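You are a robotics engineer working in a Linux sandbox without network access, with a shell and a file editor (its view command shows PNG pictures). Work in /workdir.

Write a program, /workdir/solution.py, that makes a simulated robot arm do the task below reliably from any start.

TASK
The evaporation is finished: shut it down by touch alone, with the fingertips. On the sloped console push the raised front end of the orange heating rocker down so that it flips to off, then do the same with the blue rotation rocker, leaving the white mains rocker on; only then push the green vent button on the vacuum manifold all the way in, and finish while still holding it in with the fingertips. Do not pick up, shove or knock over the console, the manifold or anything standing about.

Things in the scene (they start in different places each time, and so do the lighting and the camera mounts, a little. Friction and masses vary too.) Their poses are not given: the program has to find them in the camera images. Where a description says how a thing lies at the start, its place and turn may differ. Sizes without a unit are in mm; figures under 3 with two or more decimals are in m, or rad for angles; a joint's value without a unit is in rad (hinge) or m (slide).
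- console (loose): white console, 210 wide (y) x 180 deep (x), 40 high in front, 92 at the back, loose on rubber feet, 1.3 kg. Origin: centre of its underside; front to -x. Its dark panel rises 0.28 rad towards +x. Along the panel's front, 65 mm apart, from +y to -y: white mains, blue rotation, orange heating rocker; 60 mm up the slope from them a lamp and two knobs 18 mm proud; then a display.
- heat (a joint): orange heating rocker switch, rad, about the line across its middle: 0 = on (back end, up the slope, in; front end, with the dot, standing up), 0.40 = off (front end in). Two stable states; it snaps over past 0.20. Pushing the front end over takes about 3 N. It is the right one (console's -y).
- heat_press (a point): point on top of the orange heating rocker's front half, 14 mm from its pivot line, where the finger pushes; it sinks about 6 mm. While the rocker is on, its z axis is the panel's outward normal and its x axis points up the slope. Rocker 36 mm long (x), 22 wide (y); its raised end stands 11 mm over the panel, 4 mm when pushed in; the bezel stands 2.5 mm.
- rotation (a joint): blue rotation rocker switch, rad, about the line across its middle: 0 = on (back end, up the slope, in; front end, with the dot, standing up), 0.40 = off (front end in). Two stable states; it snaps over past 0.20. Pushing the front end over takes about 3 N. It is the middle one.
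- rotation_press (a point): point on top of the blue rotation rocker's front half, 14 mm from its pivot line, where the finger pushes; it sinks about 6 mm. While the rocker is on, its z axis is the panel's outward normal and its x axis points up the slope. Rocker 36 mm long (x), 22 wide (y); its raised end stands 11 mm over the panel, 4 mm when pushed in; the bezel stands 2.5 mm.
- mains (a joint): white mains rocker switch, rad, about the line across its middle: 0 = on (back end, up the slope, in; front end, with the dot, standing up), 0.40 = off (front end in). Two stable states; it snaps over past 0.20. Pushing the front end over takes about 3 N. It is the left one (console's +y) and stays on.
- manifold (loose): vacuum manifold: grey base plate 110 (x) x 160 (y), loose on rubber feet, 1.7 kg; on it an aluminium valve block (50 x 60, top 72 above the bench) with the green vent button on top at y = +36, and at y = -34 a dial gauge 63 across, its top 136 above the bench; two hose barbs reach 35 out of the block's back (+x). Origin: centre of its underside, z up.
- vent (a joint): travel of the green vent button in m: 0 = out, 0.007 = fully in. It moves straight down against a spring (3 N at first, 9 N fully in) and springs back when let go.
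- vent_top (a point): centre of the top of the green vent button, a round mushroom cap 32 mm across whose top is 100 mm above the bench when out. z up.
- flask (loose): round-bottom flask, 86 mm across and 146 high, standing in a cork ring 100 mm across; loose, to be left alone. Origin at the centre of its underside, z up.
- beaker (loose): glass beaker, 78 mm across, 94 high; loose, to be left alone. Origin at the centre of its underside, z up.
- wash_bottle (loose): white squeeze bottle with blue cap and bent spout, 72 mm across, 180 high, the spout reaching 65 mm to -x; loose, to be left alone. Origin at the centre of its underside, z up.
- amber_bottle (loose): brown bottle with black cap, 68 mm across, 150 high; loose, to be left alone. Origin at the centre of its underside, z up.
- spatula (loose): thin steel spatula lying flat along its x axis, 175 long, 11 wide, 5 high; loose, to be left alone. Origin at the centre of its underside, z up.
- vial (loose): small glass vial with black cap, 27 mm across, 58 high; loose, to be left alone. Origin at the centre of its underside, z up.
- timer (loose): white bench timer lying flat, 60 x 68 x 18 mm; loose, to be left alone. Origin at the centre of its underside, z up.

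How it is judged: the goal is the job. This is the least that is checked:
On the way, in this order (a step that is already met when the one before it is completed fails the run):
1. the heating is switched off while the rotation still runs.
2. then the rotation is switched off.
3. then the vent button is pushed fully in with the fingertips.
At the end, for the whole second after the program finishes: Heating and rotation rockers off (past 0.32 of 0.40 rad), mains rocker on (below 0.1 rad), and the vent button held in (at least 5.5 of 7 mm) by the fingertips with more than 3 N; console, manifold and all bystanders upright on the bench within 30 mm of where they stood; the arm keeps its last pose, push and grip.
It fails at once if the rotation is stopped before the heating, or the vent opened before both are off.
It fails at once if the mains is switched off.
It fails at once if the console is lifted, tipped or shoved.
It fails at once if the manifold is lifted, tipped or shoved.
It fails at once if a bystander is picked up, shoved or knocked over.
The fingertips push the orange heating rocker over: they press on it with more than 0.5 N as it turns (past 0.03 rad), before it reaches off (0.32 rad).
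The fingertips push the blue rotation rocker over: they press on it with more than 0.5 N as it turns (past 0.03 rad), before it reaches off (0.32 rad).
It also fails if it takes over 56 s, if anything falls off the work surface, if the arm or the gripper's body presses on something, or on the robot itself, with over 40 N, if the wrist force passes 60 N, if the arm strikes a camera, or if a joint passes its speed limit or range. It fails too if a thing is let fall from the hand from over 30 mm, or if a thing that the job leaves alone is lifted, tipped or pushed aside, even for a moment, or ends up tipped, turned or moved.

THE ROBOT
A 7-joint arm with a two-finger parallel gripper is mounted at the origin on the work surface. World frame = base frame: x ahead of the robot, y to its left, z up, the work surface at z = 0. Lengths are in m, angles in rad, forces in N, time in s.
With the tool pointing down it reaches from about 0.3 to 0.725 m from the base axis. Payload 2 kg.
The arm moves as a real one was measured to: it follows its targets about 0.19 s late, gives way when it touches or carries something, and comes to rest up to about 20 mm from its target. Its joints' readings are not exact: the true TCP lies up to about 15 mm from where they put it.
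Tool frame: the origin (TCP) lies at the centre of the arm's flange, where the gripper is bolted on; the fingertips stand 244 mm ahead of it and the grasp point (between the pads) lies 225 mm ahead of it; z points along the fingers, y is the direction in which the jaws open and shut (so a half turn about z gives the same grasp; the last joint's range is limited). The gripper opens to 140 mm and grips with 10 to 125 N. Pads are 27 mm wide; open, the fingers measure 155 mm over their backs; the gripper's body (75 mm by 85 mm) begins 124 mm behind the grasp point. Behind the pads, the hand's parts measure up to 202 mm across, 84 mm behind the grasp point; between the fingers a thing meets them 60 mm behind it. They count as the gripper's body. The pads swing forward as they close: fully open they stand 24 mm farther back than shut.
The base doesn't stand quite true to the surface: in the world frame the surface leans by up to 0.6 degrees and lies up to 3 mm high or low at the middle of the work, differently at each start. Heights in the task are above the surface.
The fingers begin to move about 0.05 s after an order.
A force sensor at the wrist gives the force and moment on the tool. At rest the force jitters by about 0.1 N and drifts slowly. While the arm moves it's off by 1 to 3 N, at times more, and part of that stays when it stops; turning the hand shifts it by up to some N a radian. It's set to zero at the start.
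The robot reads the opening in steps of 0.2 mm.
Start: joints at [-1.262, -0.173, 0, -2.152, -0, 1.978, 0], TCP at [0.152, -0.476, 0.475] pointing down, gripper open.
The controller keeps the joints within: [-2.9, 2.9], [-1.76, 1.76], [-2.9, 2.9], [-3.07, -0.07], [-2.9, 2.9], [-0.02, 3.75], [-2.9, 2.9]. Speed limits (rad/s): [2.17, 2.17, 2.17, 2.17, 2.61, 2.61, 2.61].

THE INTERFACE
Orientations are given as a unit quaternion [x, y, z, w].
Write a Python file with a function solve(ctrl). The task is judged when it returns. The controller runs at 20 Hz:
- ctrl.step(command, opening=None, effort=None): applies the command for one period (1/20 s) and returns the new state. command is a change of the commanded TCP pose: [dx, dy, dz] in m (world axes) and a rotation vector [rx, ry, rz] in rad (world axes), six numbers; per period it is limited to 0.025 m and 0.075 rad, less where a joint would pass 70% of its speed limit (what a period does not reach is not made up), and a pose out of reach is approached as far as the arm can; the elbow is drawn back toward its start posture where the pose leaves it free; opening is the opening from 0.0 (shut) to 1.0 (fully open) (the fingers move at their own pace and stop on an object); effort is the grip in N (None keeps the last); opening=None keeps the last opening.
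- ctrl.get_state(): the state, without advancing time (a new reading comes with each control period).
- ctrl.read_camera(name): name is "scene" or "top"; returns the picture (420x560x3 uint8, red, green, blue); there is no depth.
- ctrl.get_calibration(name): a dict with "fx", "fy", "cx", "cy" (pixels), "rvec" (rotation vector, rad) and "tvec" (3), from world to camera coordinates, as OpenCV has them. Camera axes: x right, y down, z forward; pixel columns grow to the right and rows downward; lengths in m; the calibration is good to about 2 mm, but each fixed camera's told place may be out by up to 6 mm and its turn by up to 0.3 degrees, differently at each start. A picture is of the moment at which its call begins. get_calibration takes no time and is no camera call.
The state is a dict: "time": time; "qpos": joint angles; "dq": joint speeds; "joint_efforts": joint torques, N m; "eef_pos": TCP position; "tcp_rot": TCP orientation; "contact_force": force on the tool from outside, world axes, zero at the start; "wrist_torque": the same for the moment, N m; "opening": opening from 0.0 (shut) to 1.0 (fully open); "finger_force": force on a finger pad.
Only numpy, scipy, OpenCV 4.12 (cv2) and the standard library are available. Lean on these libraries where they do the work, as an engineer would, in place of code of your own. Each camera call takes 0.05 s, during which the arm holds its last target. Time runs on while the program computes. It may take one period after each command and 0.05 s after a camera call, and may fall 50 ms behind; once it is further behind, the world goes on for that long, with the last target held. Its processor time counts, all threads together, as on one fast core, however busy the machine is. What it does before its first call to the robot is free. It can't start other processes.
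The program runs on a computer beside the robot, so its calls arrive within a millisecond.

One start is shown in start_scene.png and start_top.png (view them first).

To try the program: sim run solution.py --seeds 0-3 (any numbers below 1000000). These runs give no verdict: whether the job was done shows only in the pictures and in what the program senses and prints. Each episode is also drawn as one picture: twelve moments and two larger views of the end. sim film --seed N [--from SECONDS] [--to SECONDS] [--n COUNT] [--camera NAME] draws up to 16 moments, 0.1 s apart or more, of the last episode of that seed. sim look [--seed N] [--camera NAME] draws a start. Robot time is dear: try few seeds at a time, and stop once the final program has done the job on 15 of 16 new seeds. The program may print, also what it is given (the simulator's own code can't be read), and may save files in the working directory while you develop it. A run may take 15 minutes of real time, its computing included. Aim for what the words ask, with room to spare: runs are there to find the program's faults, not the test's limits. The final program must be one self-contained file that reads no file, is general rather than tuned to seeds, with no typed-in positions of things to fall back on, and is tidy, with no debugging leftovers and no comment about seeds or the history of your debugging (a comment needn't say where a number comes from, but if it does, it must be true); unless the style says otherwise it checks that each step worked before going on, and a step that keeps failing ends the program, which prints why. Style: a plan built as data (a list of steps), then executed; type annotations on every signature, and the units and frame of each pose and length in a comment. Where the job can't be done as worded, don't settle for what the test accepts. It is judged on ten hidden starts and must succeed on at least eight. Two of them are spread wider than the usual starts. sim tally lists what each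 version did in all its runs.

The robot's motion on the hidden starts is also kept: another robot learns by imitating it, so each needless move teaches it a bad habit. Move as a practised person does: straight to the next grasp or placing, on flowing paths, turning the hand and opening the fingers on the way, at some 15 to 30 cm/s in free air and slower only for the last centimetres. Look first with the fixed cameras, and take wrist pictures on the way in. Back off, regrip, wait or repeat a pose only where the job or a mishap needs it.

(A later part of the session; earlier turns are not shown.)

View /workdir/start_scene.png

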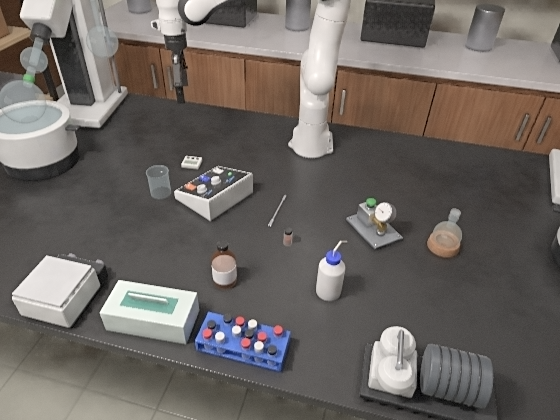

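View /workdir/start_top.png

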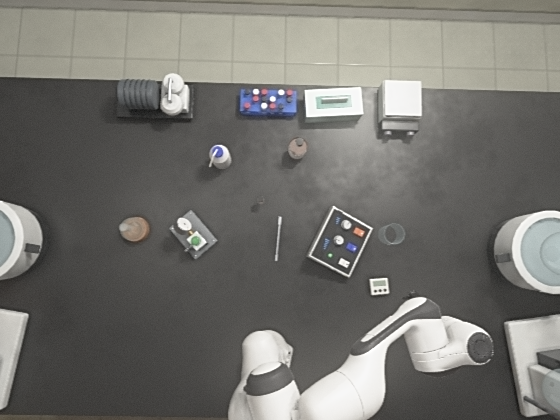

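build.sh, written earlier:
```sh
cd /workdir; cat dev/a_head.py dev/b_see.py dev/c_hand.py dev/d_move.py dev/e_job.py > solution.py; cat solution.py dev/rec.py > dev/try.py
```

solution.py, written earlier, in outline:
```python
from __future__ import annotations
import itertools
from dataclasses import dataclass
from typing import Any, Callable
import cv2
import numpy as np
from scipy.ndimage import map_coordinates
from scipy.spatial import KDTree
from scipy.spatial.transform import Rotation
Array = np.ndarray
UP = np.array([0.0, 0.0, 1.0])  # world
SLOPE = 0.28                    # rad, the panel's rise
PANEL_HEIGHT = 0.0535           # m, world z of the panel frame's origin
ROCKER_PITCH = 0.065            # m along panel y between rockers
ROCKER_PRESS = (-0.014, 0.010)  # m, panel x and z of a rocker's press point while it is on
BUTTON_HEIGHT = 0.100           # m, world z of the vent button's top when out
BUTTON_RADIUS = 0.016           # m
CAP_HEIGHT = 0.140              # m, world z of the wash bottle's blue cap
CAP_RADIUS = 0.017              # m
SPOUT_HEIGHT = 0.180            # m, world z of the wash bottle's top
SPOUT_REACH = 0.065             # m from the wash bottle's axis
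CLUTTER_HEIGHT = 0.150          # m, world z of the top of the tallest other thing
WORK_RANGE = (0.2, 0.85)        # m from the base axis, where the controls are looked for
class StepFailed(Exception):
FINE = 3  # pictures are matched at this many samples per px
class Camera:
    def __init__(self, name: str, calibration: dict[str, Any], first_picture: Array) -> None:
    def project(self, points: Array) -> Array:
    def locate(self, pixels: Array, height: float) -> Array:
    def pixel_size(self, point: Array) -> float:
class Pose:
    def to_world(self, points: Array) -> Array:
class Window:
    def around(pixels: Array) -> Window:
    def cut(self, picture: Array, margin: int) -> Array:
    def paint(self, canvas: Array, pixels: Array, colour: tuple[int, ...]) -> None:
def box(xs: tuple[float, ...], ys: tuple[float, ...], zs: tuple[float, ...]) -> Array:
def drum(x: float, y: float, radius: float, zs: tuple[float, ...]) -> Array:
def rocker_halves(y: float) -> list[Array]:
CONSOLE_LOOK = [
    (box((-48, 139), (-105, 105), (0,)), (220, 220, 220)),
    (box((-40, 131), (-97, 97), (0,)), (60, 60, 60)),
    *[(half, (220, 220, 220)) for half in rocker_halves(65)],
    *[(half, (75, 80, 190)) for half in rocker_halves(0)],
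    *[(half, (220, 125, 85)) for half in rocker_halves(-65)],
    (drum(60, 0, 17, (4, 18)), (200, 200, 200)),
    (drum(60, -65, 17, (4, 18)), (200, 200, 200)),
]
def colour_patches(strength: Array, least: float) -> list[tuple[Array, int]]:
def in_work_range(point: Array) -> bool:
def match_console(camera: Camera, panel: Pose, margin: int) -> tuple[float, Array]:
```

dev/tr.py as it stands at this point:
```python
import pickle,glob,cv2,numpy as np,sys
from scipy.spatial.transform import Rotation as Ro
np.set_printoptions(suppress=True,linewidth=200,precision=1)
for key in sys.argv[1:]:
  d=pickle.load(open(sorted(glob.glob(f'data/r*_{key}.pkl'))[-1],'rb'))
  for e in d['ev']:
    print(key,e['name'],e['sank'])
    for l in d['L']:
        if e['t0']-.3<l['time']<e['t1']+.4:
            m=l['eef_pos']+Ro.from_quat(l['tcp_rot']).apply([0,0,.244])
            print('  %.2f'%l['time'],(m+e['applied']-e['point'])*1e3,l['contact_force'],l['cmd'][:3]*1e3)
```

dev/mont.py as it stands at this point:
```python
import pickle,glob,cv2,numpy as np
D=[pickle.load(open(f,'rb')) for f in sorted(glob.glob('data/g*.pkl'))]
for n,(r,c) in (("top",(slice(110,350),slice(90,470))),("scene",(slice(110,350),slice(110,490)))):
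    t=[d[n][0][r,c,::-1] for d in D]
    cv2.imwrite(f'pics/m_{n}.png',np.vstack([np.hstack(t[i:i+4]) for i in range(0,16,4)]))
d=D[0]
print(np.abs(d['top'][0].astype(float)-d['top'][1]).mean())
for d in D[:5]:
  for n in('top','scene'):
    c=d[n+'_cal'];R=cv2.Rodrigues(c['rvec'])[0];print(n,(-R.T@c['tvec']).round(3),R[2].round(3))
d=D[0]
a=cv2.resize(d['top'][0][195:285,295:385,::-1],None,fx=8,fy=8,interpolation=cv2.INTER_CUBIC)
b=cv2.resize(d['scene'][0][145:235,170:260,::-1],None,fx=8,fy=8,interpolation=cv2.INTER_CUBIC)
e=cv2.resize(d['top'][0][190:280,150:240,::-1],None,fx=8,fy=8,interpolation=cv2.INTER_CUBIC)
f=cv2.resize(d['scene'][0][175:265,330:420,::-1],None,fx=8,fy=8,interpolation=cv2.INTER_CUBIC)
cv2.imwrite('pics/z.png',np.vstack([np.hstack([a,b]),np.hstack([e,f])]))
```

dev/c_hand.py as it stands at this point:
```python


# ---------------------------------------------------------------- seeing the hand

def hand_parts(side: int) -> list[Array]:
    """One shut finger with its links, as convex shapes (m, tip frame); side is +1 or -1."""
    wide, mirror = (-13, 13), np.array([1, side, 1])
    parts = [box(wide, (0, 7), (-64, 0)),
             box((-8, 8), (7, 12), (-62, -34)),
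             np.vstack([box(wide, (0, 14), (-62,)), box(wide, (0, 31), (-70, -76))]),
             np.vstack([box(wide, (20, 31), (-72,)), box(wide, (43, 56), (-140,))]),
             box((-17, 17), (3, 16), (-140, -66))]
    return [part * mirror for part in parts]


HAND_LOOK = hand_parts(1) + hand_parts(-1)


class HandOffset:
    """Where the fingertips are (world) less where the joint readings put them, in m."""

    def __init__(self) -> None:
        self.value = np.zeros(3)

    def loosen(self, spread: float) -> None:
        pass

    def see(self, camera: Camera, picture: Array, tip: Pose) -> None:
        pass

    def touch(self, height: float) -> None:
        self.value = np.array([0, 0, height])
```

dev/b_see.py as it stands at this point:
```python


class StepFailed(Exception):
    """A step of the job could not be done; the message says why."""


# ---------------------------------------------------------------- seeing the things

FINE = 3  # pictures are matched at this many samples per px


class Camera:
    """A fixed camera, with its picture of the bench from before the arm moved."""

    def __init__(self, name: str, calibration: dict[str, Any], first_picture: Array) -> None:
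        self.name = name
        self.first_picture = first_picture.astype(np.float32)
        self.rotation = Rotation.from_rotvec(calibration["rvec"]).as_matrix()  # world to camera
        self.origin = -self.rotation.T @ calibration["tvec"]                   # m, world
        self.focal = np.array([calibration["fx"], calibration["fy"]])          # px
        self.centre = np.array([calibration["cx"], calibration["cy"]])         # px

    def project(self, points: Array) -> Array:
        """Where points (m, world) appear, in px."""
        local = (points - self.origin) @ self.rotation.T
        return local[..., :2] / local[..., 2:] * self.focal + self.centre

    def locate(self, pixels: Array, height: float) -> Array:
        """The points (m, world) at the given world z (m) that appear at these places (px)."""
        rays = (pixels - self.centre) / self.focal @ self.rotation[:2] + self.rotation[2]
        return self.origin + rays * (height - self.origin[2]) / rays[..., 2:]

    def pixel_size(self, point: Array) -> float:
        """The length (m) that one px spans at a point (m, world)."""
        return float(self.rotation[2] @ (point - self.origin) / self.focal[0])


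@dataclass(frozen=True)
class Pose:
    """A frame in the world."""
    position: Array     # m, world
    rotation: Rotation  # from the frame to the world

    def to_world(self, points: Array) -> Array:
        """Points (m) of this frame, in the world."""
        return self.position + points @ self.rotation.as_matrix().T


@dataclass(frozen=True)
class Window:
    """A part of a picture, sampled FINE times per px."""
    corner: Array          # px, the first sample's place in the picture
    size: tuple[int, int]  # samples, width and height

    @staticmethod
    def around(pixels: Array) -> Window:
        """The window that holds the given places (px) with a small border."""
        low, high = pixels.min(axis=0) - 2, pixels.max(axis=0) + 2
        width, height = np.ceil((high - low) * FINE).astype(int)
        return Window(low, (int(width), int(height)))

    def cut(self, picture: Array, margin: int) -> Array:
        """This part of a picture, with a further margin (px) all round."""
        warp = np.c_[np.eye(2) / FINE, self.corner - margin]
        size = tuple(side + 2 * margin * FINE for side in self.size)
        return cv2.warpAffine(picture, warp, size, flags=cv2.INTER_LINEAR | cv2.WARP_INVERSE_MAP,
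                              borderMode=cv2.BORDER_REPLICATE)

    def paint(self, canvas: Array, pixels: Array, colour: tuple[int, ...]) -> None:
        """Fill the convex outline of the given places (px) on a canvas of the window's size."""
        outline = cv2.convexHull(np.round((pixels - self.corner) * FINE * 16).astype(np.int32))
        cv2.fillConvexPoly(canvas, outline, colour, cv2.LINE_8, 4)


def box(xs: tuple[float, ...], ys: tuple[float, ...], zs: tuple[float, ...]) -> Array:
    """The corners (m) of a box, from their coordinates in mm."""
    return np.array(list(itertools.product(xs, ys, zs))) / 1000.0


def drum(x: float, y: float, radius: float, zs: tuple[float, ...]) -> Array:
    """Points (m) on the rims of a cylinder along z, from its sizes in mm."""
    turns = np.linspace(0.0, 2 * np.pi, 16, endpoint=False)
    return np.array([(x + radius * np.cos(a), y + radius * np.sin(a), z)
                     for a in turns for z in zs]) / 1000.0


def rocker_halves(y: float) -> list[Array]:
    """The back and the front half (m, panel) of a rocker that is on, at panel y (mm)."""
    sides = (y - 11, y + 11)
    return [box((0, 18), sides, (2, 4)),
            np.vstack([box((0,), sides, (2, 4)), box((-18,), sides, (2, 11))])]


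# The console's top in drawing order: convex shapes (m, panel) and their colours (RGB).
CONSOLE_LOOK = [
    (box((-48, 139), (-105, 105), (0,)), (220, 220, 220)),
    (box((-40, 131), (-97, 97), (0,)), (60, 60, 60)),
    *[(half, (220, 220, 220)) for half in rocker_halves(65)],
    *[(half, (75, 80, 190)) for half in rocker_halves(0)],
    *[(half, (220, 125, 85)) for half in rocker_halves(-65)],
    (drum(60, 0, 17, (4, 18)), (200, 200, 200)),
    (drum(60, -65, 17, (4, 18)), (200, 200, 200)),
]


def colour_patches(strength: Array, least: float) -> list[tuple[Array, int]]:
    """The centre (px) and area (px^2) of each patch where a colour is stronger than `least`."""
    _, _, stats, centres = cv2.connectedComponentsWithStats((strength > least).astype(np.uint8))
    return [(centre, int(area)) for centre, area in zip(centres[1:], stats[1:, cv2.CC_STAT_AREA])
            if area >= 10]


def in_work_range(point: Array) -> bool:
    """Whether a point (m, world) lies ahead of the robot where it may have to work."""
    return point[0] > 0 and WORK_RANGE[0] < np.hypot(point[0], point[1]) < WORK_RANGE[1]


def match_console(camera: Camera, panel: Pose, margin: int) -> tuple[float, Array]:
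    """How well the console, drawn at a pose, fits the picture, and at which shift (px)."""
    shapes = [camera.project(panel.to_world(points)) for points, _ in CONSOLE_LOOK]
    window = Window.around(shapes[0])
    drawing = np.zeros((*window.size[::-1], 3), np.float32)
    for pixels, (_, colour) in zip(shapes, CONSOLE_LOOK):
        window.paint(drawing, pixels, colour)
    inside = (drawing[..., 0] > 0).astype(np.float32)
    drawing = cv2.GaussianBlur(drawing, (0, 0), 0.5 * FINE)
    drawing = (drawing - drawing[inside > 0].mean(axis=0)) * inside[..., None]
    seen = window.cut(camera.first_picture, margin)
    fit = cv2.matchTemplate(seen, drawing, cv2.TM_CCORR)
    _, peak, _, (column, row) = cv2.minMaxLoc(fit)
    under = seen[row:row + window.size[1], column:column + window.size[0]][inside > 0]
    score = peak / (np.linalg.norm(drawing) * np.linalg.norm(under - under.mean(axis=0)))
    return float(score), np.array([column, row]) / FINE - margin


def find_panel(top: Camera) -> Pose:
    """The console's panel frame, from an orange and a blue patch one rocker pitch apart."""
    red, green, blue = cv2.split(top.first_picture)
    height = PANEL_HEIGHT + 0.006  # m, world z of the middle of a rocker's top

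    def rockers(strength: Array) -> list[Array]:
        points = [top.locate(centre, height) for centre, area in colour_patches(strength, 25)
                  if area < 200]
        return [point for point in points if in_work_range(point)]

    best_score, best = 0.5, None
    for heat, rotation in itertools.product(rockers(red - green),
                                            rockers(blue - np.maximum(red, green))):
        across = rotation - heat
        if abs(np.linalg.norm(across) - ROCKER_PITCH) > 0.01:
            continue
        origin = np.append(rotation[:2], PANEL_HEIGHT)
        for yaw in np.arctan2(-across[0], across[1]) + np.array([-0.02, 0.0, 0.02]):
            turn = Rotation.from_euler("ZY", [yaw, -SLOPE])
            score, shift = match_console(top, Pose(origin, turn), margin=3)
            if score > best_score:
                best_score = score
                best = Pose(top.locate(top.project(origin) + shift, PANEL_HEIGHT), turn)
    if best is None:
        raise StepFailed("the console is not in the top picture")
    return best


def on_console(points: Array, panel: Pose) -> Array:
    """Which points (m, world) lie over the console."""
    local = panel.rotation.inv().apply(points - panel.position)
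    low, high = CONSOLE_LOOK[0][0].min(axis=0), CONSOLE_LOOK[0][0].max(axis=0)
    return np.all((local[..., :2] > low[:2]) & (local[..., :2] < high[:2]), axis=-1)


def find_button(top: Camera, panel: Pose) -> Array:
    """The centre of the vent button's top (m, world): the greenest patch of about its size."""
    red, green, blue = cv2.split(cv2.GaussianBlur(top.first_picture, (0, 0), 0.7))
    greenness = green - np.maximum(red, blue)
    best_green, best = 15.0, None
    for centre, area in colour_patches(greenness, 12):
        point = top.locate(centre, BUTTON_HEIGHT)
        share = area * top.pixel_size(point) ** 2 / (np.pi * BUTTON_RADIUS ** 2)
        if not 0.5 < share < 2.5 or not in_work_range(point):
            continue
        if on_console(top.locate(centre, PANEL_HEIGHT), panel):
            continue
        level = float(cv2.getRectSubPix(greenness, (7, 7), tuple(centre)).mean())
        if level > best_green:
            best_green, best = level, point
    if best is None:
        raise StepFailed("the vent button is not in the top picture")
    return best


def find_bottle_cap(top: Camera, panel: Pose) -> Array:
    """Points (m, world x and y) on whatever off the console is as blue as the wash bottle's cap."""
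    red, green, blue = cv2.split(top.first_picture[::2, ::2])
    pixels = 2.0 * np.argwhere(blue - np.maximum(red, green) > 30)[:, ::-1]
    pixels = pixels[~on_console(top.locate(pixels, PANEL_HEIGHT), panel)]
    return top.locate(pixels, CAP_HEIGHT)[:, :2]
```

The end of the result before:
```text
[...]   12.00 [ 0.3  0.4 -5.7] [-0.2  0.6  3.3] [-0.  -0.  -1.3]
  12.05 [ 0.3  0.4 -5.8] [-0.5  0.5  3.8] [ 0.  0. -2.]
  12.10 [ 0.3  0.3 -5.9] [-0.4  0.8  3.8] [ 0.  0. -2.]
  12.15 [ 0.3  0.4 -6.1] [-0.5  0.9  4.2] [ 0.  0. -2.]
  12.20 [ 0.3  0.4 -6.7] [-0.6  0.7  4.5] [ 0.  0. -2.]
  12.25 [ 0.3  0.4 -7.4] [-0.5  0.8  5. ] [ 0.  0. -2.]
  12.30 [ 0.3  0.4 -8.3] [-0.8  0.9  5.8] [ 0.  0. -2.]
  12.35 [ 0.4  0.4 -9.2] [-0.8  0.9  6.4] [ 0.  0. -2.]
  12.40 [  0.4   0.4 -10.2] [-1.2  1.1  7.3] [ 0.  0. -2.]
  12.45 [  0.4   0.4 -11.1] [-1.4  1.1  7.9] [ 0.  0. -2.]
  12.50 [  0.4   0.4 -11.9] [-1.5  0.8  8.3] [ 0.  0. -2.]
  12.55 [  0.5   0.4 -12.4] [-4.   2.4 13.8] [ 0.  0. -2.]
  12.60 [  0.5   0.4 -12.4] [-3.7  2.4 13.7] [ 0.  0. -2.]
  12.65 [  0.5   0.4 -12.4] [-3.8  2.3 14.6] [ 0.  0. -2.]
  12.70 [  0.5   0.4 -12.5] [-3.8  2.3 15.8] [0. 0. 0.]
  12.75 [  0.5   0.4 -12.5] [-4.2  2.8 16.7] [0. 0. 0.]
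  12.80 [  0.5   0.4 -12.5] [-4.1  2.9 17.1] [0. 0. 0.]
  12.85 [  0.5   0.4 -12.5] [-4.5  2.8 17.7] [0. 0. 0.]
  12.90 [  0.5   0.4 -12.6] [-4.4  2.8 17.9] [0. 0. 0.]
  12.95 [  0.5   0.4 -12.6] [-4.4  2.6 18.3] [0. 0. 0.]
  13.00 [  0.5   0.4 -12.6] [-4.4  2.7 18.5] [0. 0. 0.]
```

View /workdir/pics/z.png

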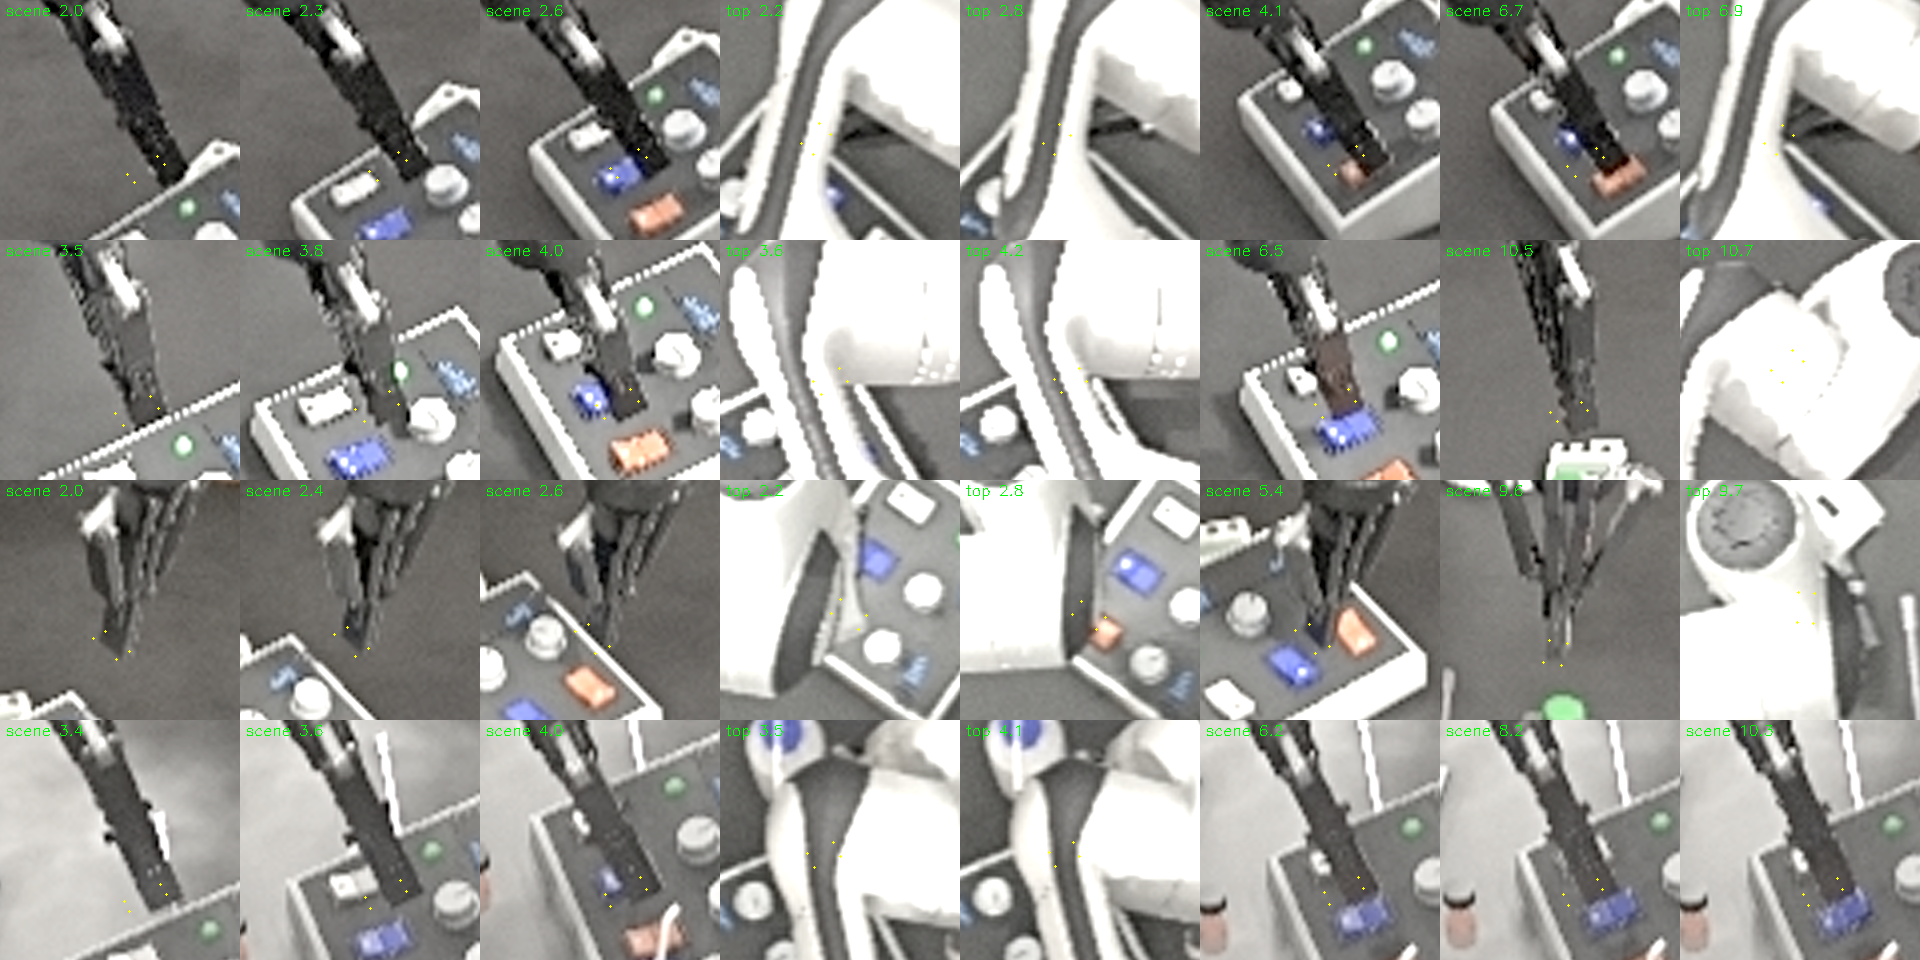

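```bash
cd /workdir; cat > dev/v5.py <<'E'
import pickle,glob,cv2,numpy as np,sys
sys.path.insert(0,'.')
from solution import *
rows=[]
for key in sys.argv[1:]:
    d=pickle.load(open(sorted(glob.glob(f'data/r*_{key}.pkl'))[-1],'rb'))
    cams={n:Camera(n,d['cal'][n],im) for n,s,im in d['I'][:2]}
    p=find_panel(cams['top']);cams['scene'].centre+=match_console(cams['scene'],p,10)[1]
    T=[]
    S=[x for x in d['I'][2:] if x[0]=='scene']
    for n,s,im in S[:6]:
        cam=cams[n];R=Ro=Rotation.from_quat(s['tcp_rot']);m=s['eef_pos']+R.apply([0,0,.244])
        c=cam.project(m-R.apply([0,0,.07]));k=4;h=36
        M=np.array([[k,0,k*(h-c[0])],[0,k,k*(h-c[1])]])
        df=128+250*np.log((im+10.)/(cam.first_picture+10))
        t=cv2.warpAffine(df[...,::-1].clip(0,255).astype(np.uint8),M,(2*h*k,2*h*k),flags=cv2.INTER_LINEAR)
        cv2.putText(t,'%s %.1f'%(n,s['time']),(5,15),0,.5,(0,255,0));T.append(t)
    rows.append(np.hstack(T))
cv2.imwrite('pics/z.png',np.vstack(rows))
E
python3 dev/v5.py 74074 54382 49368 11281
```

View /workdir/pics/z.png

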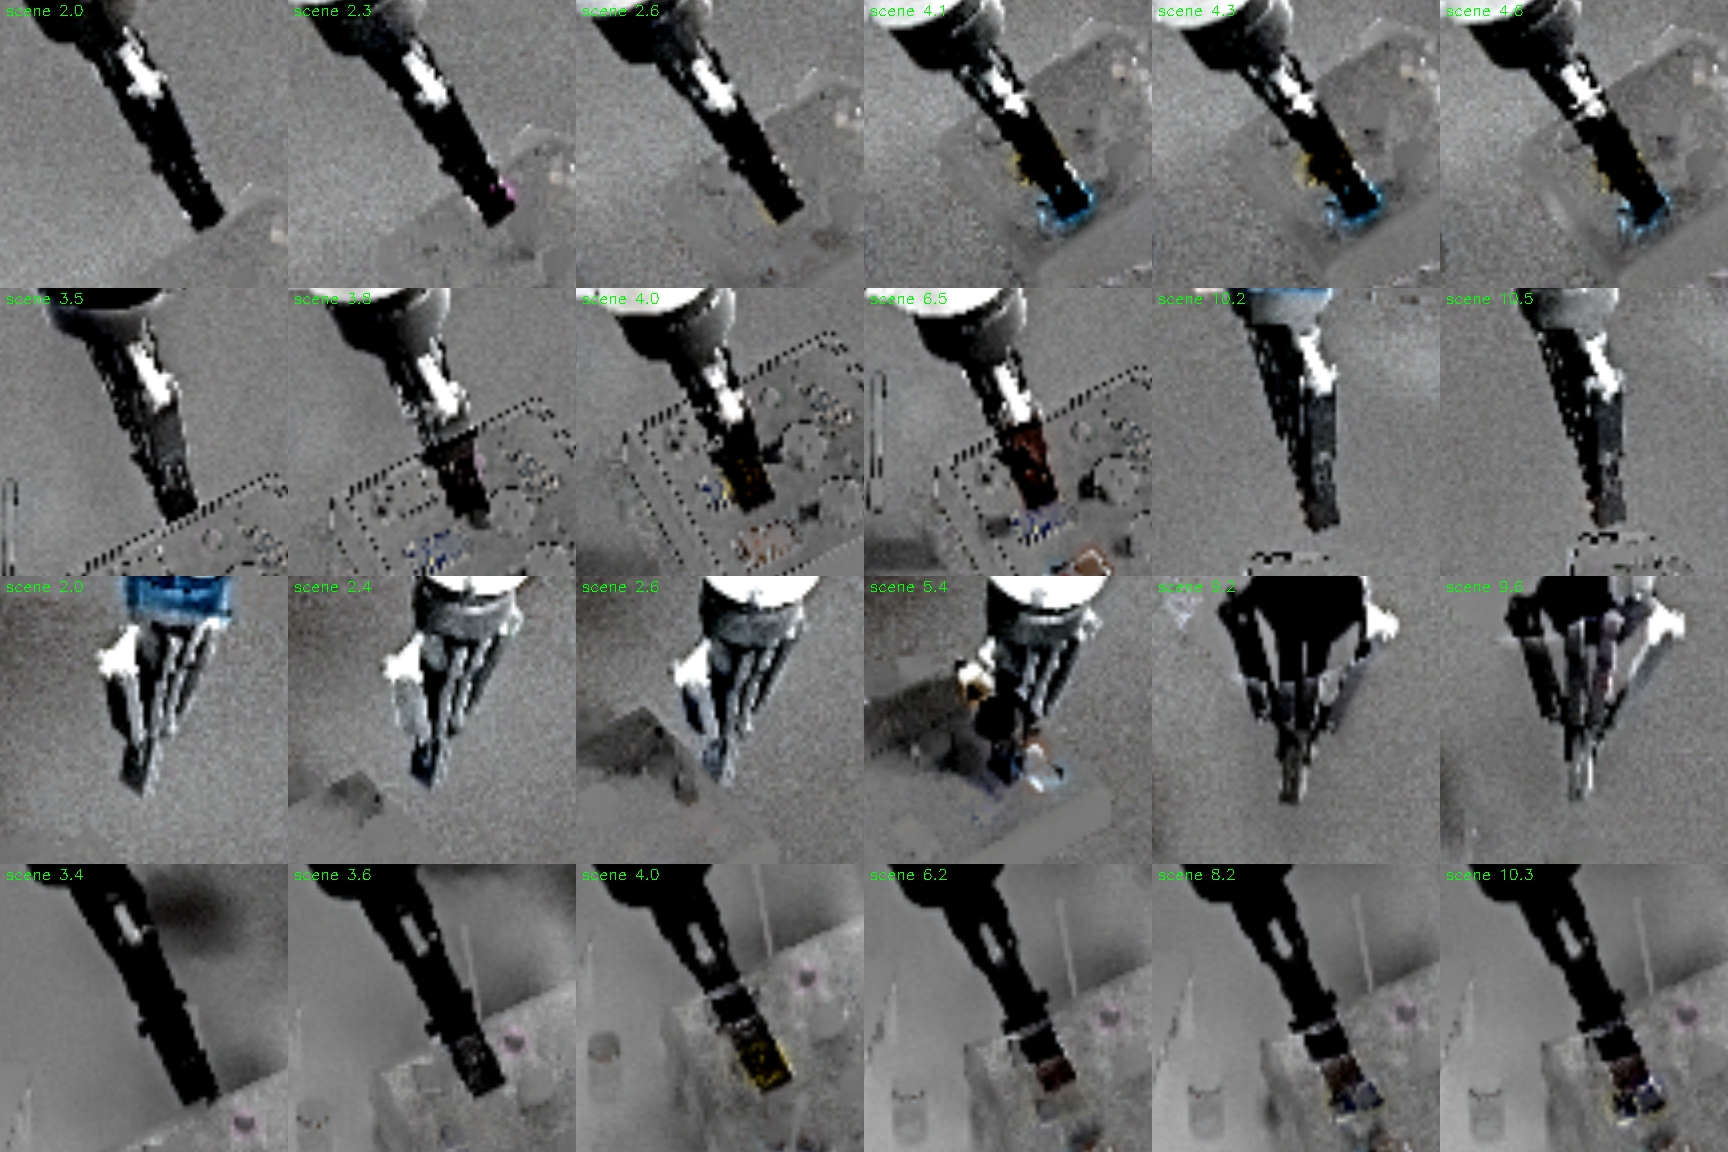

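```bash
cd /workdir; cat > dev/c_hand.py <<'E'


# ---------------------------------------------------------------- seeing the hand

def finger_parts(side: int) -> list[Array]:
    """One shut finger with its links, as convex shapes (m, tip frame); side is +1 or -1."""
    wide = (-13, 13)
    parts = [box(wide, (0, 7), (-64, 0)),
             box((-8, 8), (7, 12), (-62, -34)),
             np.vstack([box(wide, (0, 14), (-62,)), box(wide, (0, 31), (-70, -76))]),
             np.vstack([box(wide, (20, 31), (-72,)), box(wide, (50, 62), (-155,))]),
             np.vstack([box((-6, 6), (50, 62), (-158,)), box((-6, 6), (30, 45), (-150, -172))]),
             box((-18, 18), (3, 16), (-170, -66)),
             np.vstack([box((-18, 18), (0, 20), (-143,)), box((-18, 18), (0, 41), (-175, -190))])]
    return [part * [1, side, 1] for part in parts]


HAND_LOOK = [*finger_parts(1), *finger_parts(-1), drum(0, 0, 37, (-190, -244))]
HAND_SEARCH = 13  # px each way


def match_hand(camera: Camera, picture: Array, tip: Pose) -> tuple[float, Array]:
    """How well the hand's outline, drawn at a tip pose (m, world), fits what has changed in the
    picture since the first one, and at which shift (px)."""
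    shapes = [camera.project(tip.to_world(points)) for points in HAND_LOOK]
    window = Window.around(np.vstack(shapes), border=4)
    outline = np.zeros(window.size[::-1], np.float32)
    for pixels in shapes:
        window.paint(outline, pixels, (1,))
    # The pattern is positive just inside the outline and negative just outside it,
    # and fades towards the wrist.
    pattern = (cv2.GaussianBlur(outline, (0, 0), 0.5 * FINE)
               - cv2.GaussianBlur(outline, (0, 0), 2.0 * FINE))
    end, flange = (camera.project(tip.to_world(np.array([[0, 0, 0], [0, 0, -0.244]])))
                   - window.corner) * FINE
    samples = np.moveaxis(np.indices(outline.shape)[::-1], 0, -1)
    fade = 1.0 - (samples - end) @ (flange - end) / np.sum((flange - end) ** 2)
    pattern *= fade.clip(0.0, 1.0).astype(np.float32)

    now, before = (cv2.cvtColor(window.cut(each, HAND_SEARCH), cv2.COLOR_RGB2GRAY) + 10.0
                   for each in (picture.astype(np.float32), camera.first_picture))
    change = np.log(now / before)
    coarse = (128 + 100 * change[::FINE, ::FINE]).clip(0, 255).astype(np.uint8)
    shade = (cv2.medianBlur(coarse, 41).astype(np.float32) - 128) / 100
    changed = np.tanh(np.abs(change - cv2.resize(shade, change.shape[::-1])) / 0.3)
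    fit = cv2.matchTemplate(changed, pattern - pattern.mean(), cv2.TM_CCORR)
    _, peak, _, place = cv2.minMaxLoc(fit)
    return peak / float(np.sum((pattern - pattern.mean()) * outline)), np.array(place) / FINE - HAND_SEARCH


class HandOffset:
    def __init__(self) -> None:
        self.value = np.zeros(3)
E
python3 - <<'E'
s=open('/workdir/dev/b_see.py').read()
s=s.replace('''def around(pixels: Array) -> Window:
        """The window that holds the given places (px) with a small border."""
        low, high = pixels.min(axis=0) - 2, pixels.max(axis=0) + 2''','''def around(pixels: Array, border: int) -> Window:
        """The window that holds the given places (px) with a border (px) all round."""
        low, high = pixels.min(axis=0) - border, pixels.max(axis=0) + border''').replace("Window.around(shapes[0])","Window.around(shapes[0], border=2)")
open('/workdir/dev/b_see.py','w').write(s)
E
sh dev/build.sh
cat > dev/v6.py <<'E'
import pickle,glob,cv2,numpy as np,sys,time
sys.path.insert(0,'.')
from solution import *
np.set_printoptions(suppress=True,linewidth=200,precision=1)
cv2.setNumThreads(1)
rows=[]
for f in sys.argv[1:]:
    d=pickle.load(open(f,'rb'))
    if 'ev' not in d: d['I']=[x[1:] for x in d['I']];d['ev']=[]
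    cams={n:Camera(n,d['cal'][n],im) for n,s,im in d['I'][:2]}
    p=find_panel(cams['top']);sh=match_console(cams['scene'],p,10)[1];cams['scene'].centre+=sh
    T=[];print(f,sh,[(e['name'][:4],round(e['off'][2]*1e3,1)) for e in d['ev']])
    S=[x for x in d['I'][2:] if x[0]=='scene']
    for n,s,im in S:
        cam=cams[n];R=Rotation.from_quat(s['tcp_rot']);m=s['eef_pos']+R.apply([0,0,.244]);t=time.time()
        sc,sh=match_hand(cam,im,Pose(m,R));t=time.time()-t
        print('  %.1f %.3f'%(s['time'],t),m*1e3,'score %.2f'%sc,sh,'xy if z=0',(cam.locate(cam.project(m)+sh,m[2])-m)[:2]*1e3)
        c=cam.project(m-R.apply([0,0,.08]));k=4;h=34
        M=np.array([[k,0,k*(h-c[0])],[0,k,k*(h-c[1])]])
        t=cv2.warpAffine(im[...,::-1].copy(),M,(2*h*k,2*h*k),flags=cv2.INTER_CUBIC)
        t=(255*(t/200.).clip(0,1)**.8).astype(np.uint8);mk=np.zeros(t.shape[:2],np.uint8)
        for P in HAND_LOOK:cv2.fillConvexPoly(mk,cv2.convexHull((((cam.project(Pose(m,R).to_world(P))+sh)*k+M[:,2])*16).round().astype(np.int32)),1,8,4)
        t[mk>cv2.erode(mk,None)]=(0,255,255)
        cv2.putText(t,'%.2f %.1f'%(sc,s['time']),(5,265),0,.5,(0,255,0));T.append(t)
    rows.append(np.hstack((T+[T[0]*0]*7)[:7]))
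cv2.imwrite('pics/z.png',np.vstack(rows[:6]))
E
python3 dev/v6.py data/r*.pkl data/e*.pkl
```

View /workdir/pics/z.png

```text
data/r15702_74074.pkl [-4.7  1.7] [('heat', np.float64(-9.6)), ('heat', np.float64(-10.0)), ('heat', np.float64(-8.3))]
  2.0 0.037 [ 489.5 -325.   198.2] score 0.59 [6.3 1.3] xy if z=0 [ 3.  21.7]
  2.3 0.030 [ 505.  -315.1  159.8] score 0.59 [6.7 1.3] xy if z=0 [ 2.5 22.7]
  2.6 0.035 [ 511.3 -317.3  112.9] score 0.59 [6.7 1.3] xy if z=0 [ 2.3 23.1]
  4.1 0.029 [ 512.7 -315.6   67.5] score 0.50 [7.  1.7] xy if z=0 [ 3.6 25. ]
  4.3 0.035 [ 512.9 -315.6   67.9] score 0.49 [7.  1.7] xy if z=0 [ 3.6 25. ]
  4.6 0.035 [ 518.2 -316.5   77.4] score 0.51 [6.7 1. ] xy if z=0 [ 0.5 22.7]
  6.2 0.045 [ 513.9 -313.6   68. ] score 0.47 [7. 2.] xy if z=0 [ 5.2 25.6]
  6.4 0.031 [ 514.2 -313.7   68.2] score 0.45 [7.  1.7] xy if z=0 [ 3.6 25. ]
  6.7 0.040 [ 524.4 -319.5   84.2] score 0.51 [6.7 1.3] xy if z=0 [ 2.2 23.1]
  9.5 0.030 [ 509.8 -309.1   68.4] score 0.47 [6.3 0. ] xy if z=0 [-4.2 20. ]
data/r15705_11281.pkl [-1.3 -3. ] [('heat', np.float64(-12.5)), ('rota', np.float64(-11.8)), ('rota', np.float64(-9.6)), ('rota', np.float64(-12.6))]
  3.4 0.036 [681.5  70.  207.7] score 0.55 [4.7 1.3] xy if z=0 [ 2.9 13.3]
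  3.6 0.035 [701.6  86.9 159.5] score 0.48 [3.7 0. ] xy if z=0 [-2.   9.8]
  4.0 0.039 [711.6  86.8 109.8] score 0.43 [4. 0.] xy if z=0 [-2.2 10.9]
  6.2 0.032 [659.6  63.1  96.2] score 0.49 [3.7 0. ] xy if z=0 [-2.1 10.4]
  8.2 0.034 [666.3  57.7  94.5] score 0.46 [ 3.3 -0.7] xy if z=0 [-4.6  8.9]
  10.3 0.033 [663.9  62.7  96.2] score 0.47 [ 3.3 -0.7] xy if z=0 [-4.6  8.9]
  12.4 0.028 [647.1  65.1  69.7] score 0.46 [3.7 0.7] xy if z=0 [ 0.6 11.1]
data/r15708_49368.pkl [1. 2.] [('heat', np.float64(-2.7)), ('rota', np.float64(-4.2)), ('vent', np.float64(-5.1))]
  2.0 0.024 [ 414.  -177.3  208.1] score 0.44 [ 1.7 -0.7] xy if z=0 [-4.8  4.2]
  2.4 0.025 [ 427.3 -159.2  168.1] score 0.34 [ 1.7 -0.7] xy if z=0 [-4.7  4.3]
  2.6 0.025 [ 439.2 -154.2  116.7] score 0.32 [ 2.  -1.3] xy if z=0 [-8.4  4.5]
  5.4 0.026 [ 484.2 -180.1   90.4] score 0.38 [ 1.7 -0.7] xy if z=0 [-4.5  4.3]
  9.2 0.030 [492.   78.5 186.3] score 0.40 [ 0.7 -1.3] xy if z=0 [-6.9  0.9]
  9.6 0.032 [495.9 115.8 154.5] score 0.36 [ 0.7 -2.3] xy if z=0 [-11.7   0.4]
  12.4 0.029 [496.8 125.   97.6] score 0.39 [ 0. -3.] xy if z=0 [-14.3  -2. ]
data/r15718_54382.pkl [ 2.  -1.3] [('heat', np.float64(-9.1)), ('rota', np.float64(-9.9)), ('vent', np.float64(-4.8))]
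  3.5 0.027 [618.6 142.5 208.3] score 0.51 [2.3 1. ] xy if z=0 [2.9 6.9]
  3.8 0.031 [634.7 164.5 161.9] score 0.48 [2.7 1.3] xy if z=0 [4. 8.]
  4.0 0.029 [645.  165.8 111.8] score 0.53 [2.7 1.7] xy if z=0 [5.2 8.3]
  6.5 0.025 [592.9 140.8  93.7] score 0.54 [2.3 1.7] xy if z=0 [5.7 7.8]
  10.2 0.024 [ 468.9 -272.3  192.3] score 0.54 [3.  3.3] xy if z=0 [15.6 15.6]
  10.5 0.024 [ 457.  -313.6  161.7] score 0.52 [2.7 2.3] xy if z=0 [10.6 13.2]
  13.7 0.021 [ 460.  -325.5   97.3] score 0.51 [3.  3.3] xy if z=0 [15.3 16.4]
data/e1799215090.352.pkl [ 0.7 -4.7] []
  1.2 0.024 [ 284.9 -231.8  242.3] score 0.56 [ 1.3 -0.7] xy if z=0 [-5.3  3. ]
  1.8 0.026 [365.6 -20.3 227.8] score 0.44 [2. 1.] xy if z=0 [4.1 7.4]
  2.4 0.027 [447.2 170.8 193.7] score 0.51 [ 2.7 -0.3] xy if z=0 [-3.6  7.7]
  3.0 0.031 [479.3 259.  129.8] score 0.55 [2.3 0. ] xy if z=0 [-1.7  7. ]
  4.1 0.031 [478.  257.9 103.6] score 0.55 [2.3 0.3] xy if z=0 [-0.1  7.2]
  5.4 0.032 [554.3 372.5  96.2] score 0.56 [2.3 0.7] xy if z=0 [1.2 6.8]
  6.8 0.031 [540.1 369.4  83.2] score 0.55 [2.  0.3] xy if z=0 [0.  5.9]
  7.4 0.030 [536.8 368.5  74. ] score 0.52 [2.  0.7] xy if z=0 [1.5 6. ]
  8.0 0.026 [535.5 368.2  69.3] score 0.48 [2.  0.7] xy if z=0 [1.5 6. ]
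  9.2 0.024 [534.1 367.8  63.6] score 0.45 [2.3 0.3] xy if z=0 [-0.2  7. ]
  10.8 0.029 [551.3 368.6 123.4] score 0.57 [2. 1.] xy if z=0 [2.9 5.8]
```

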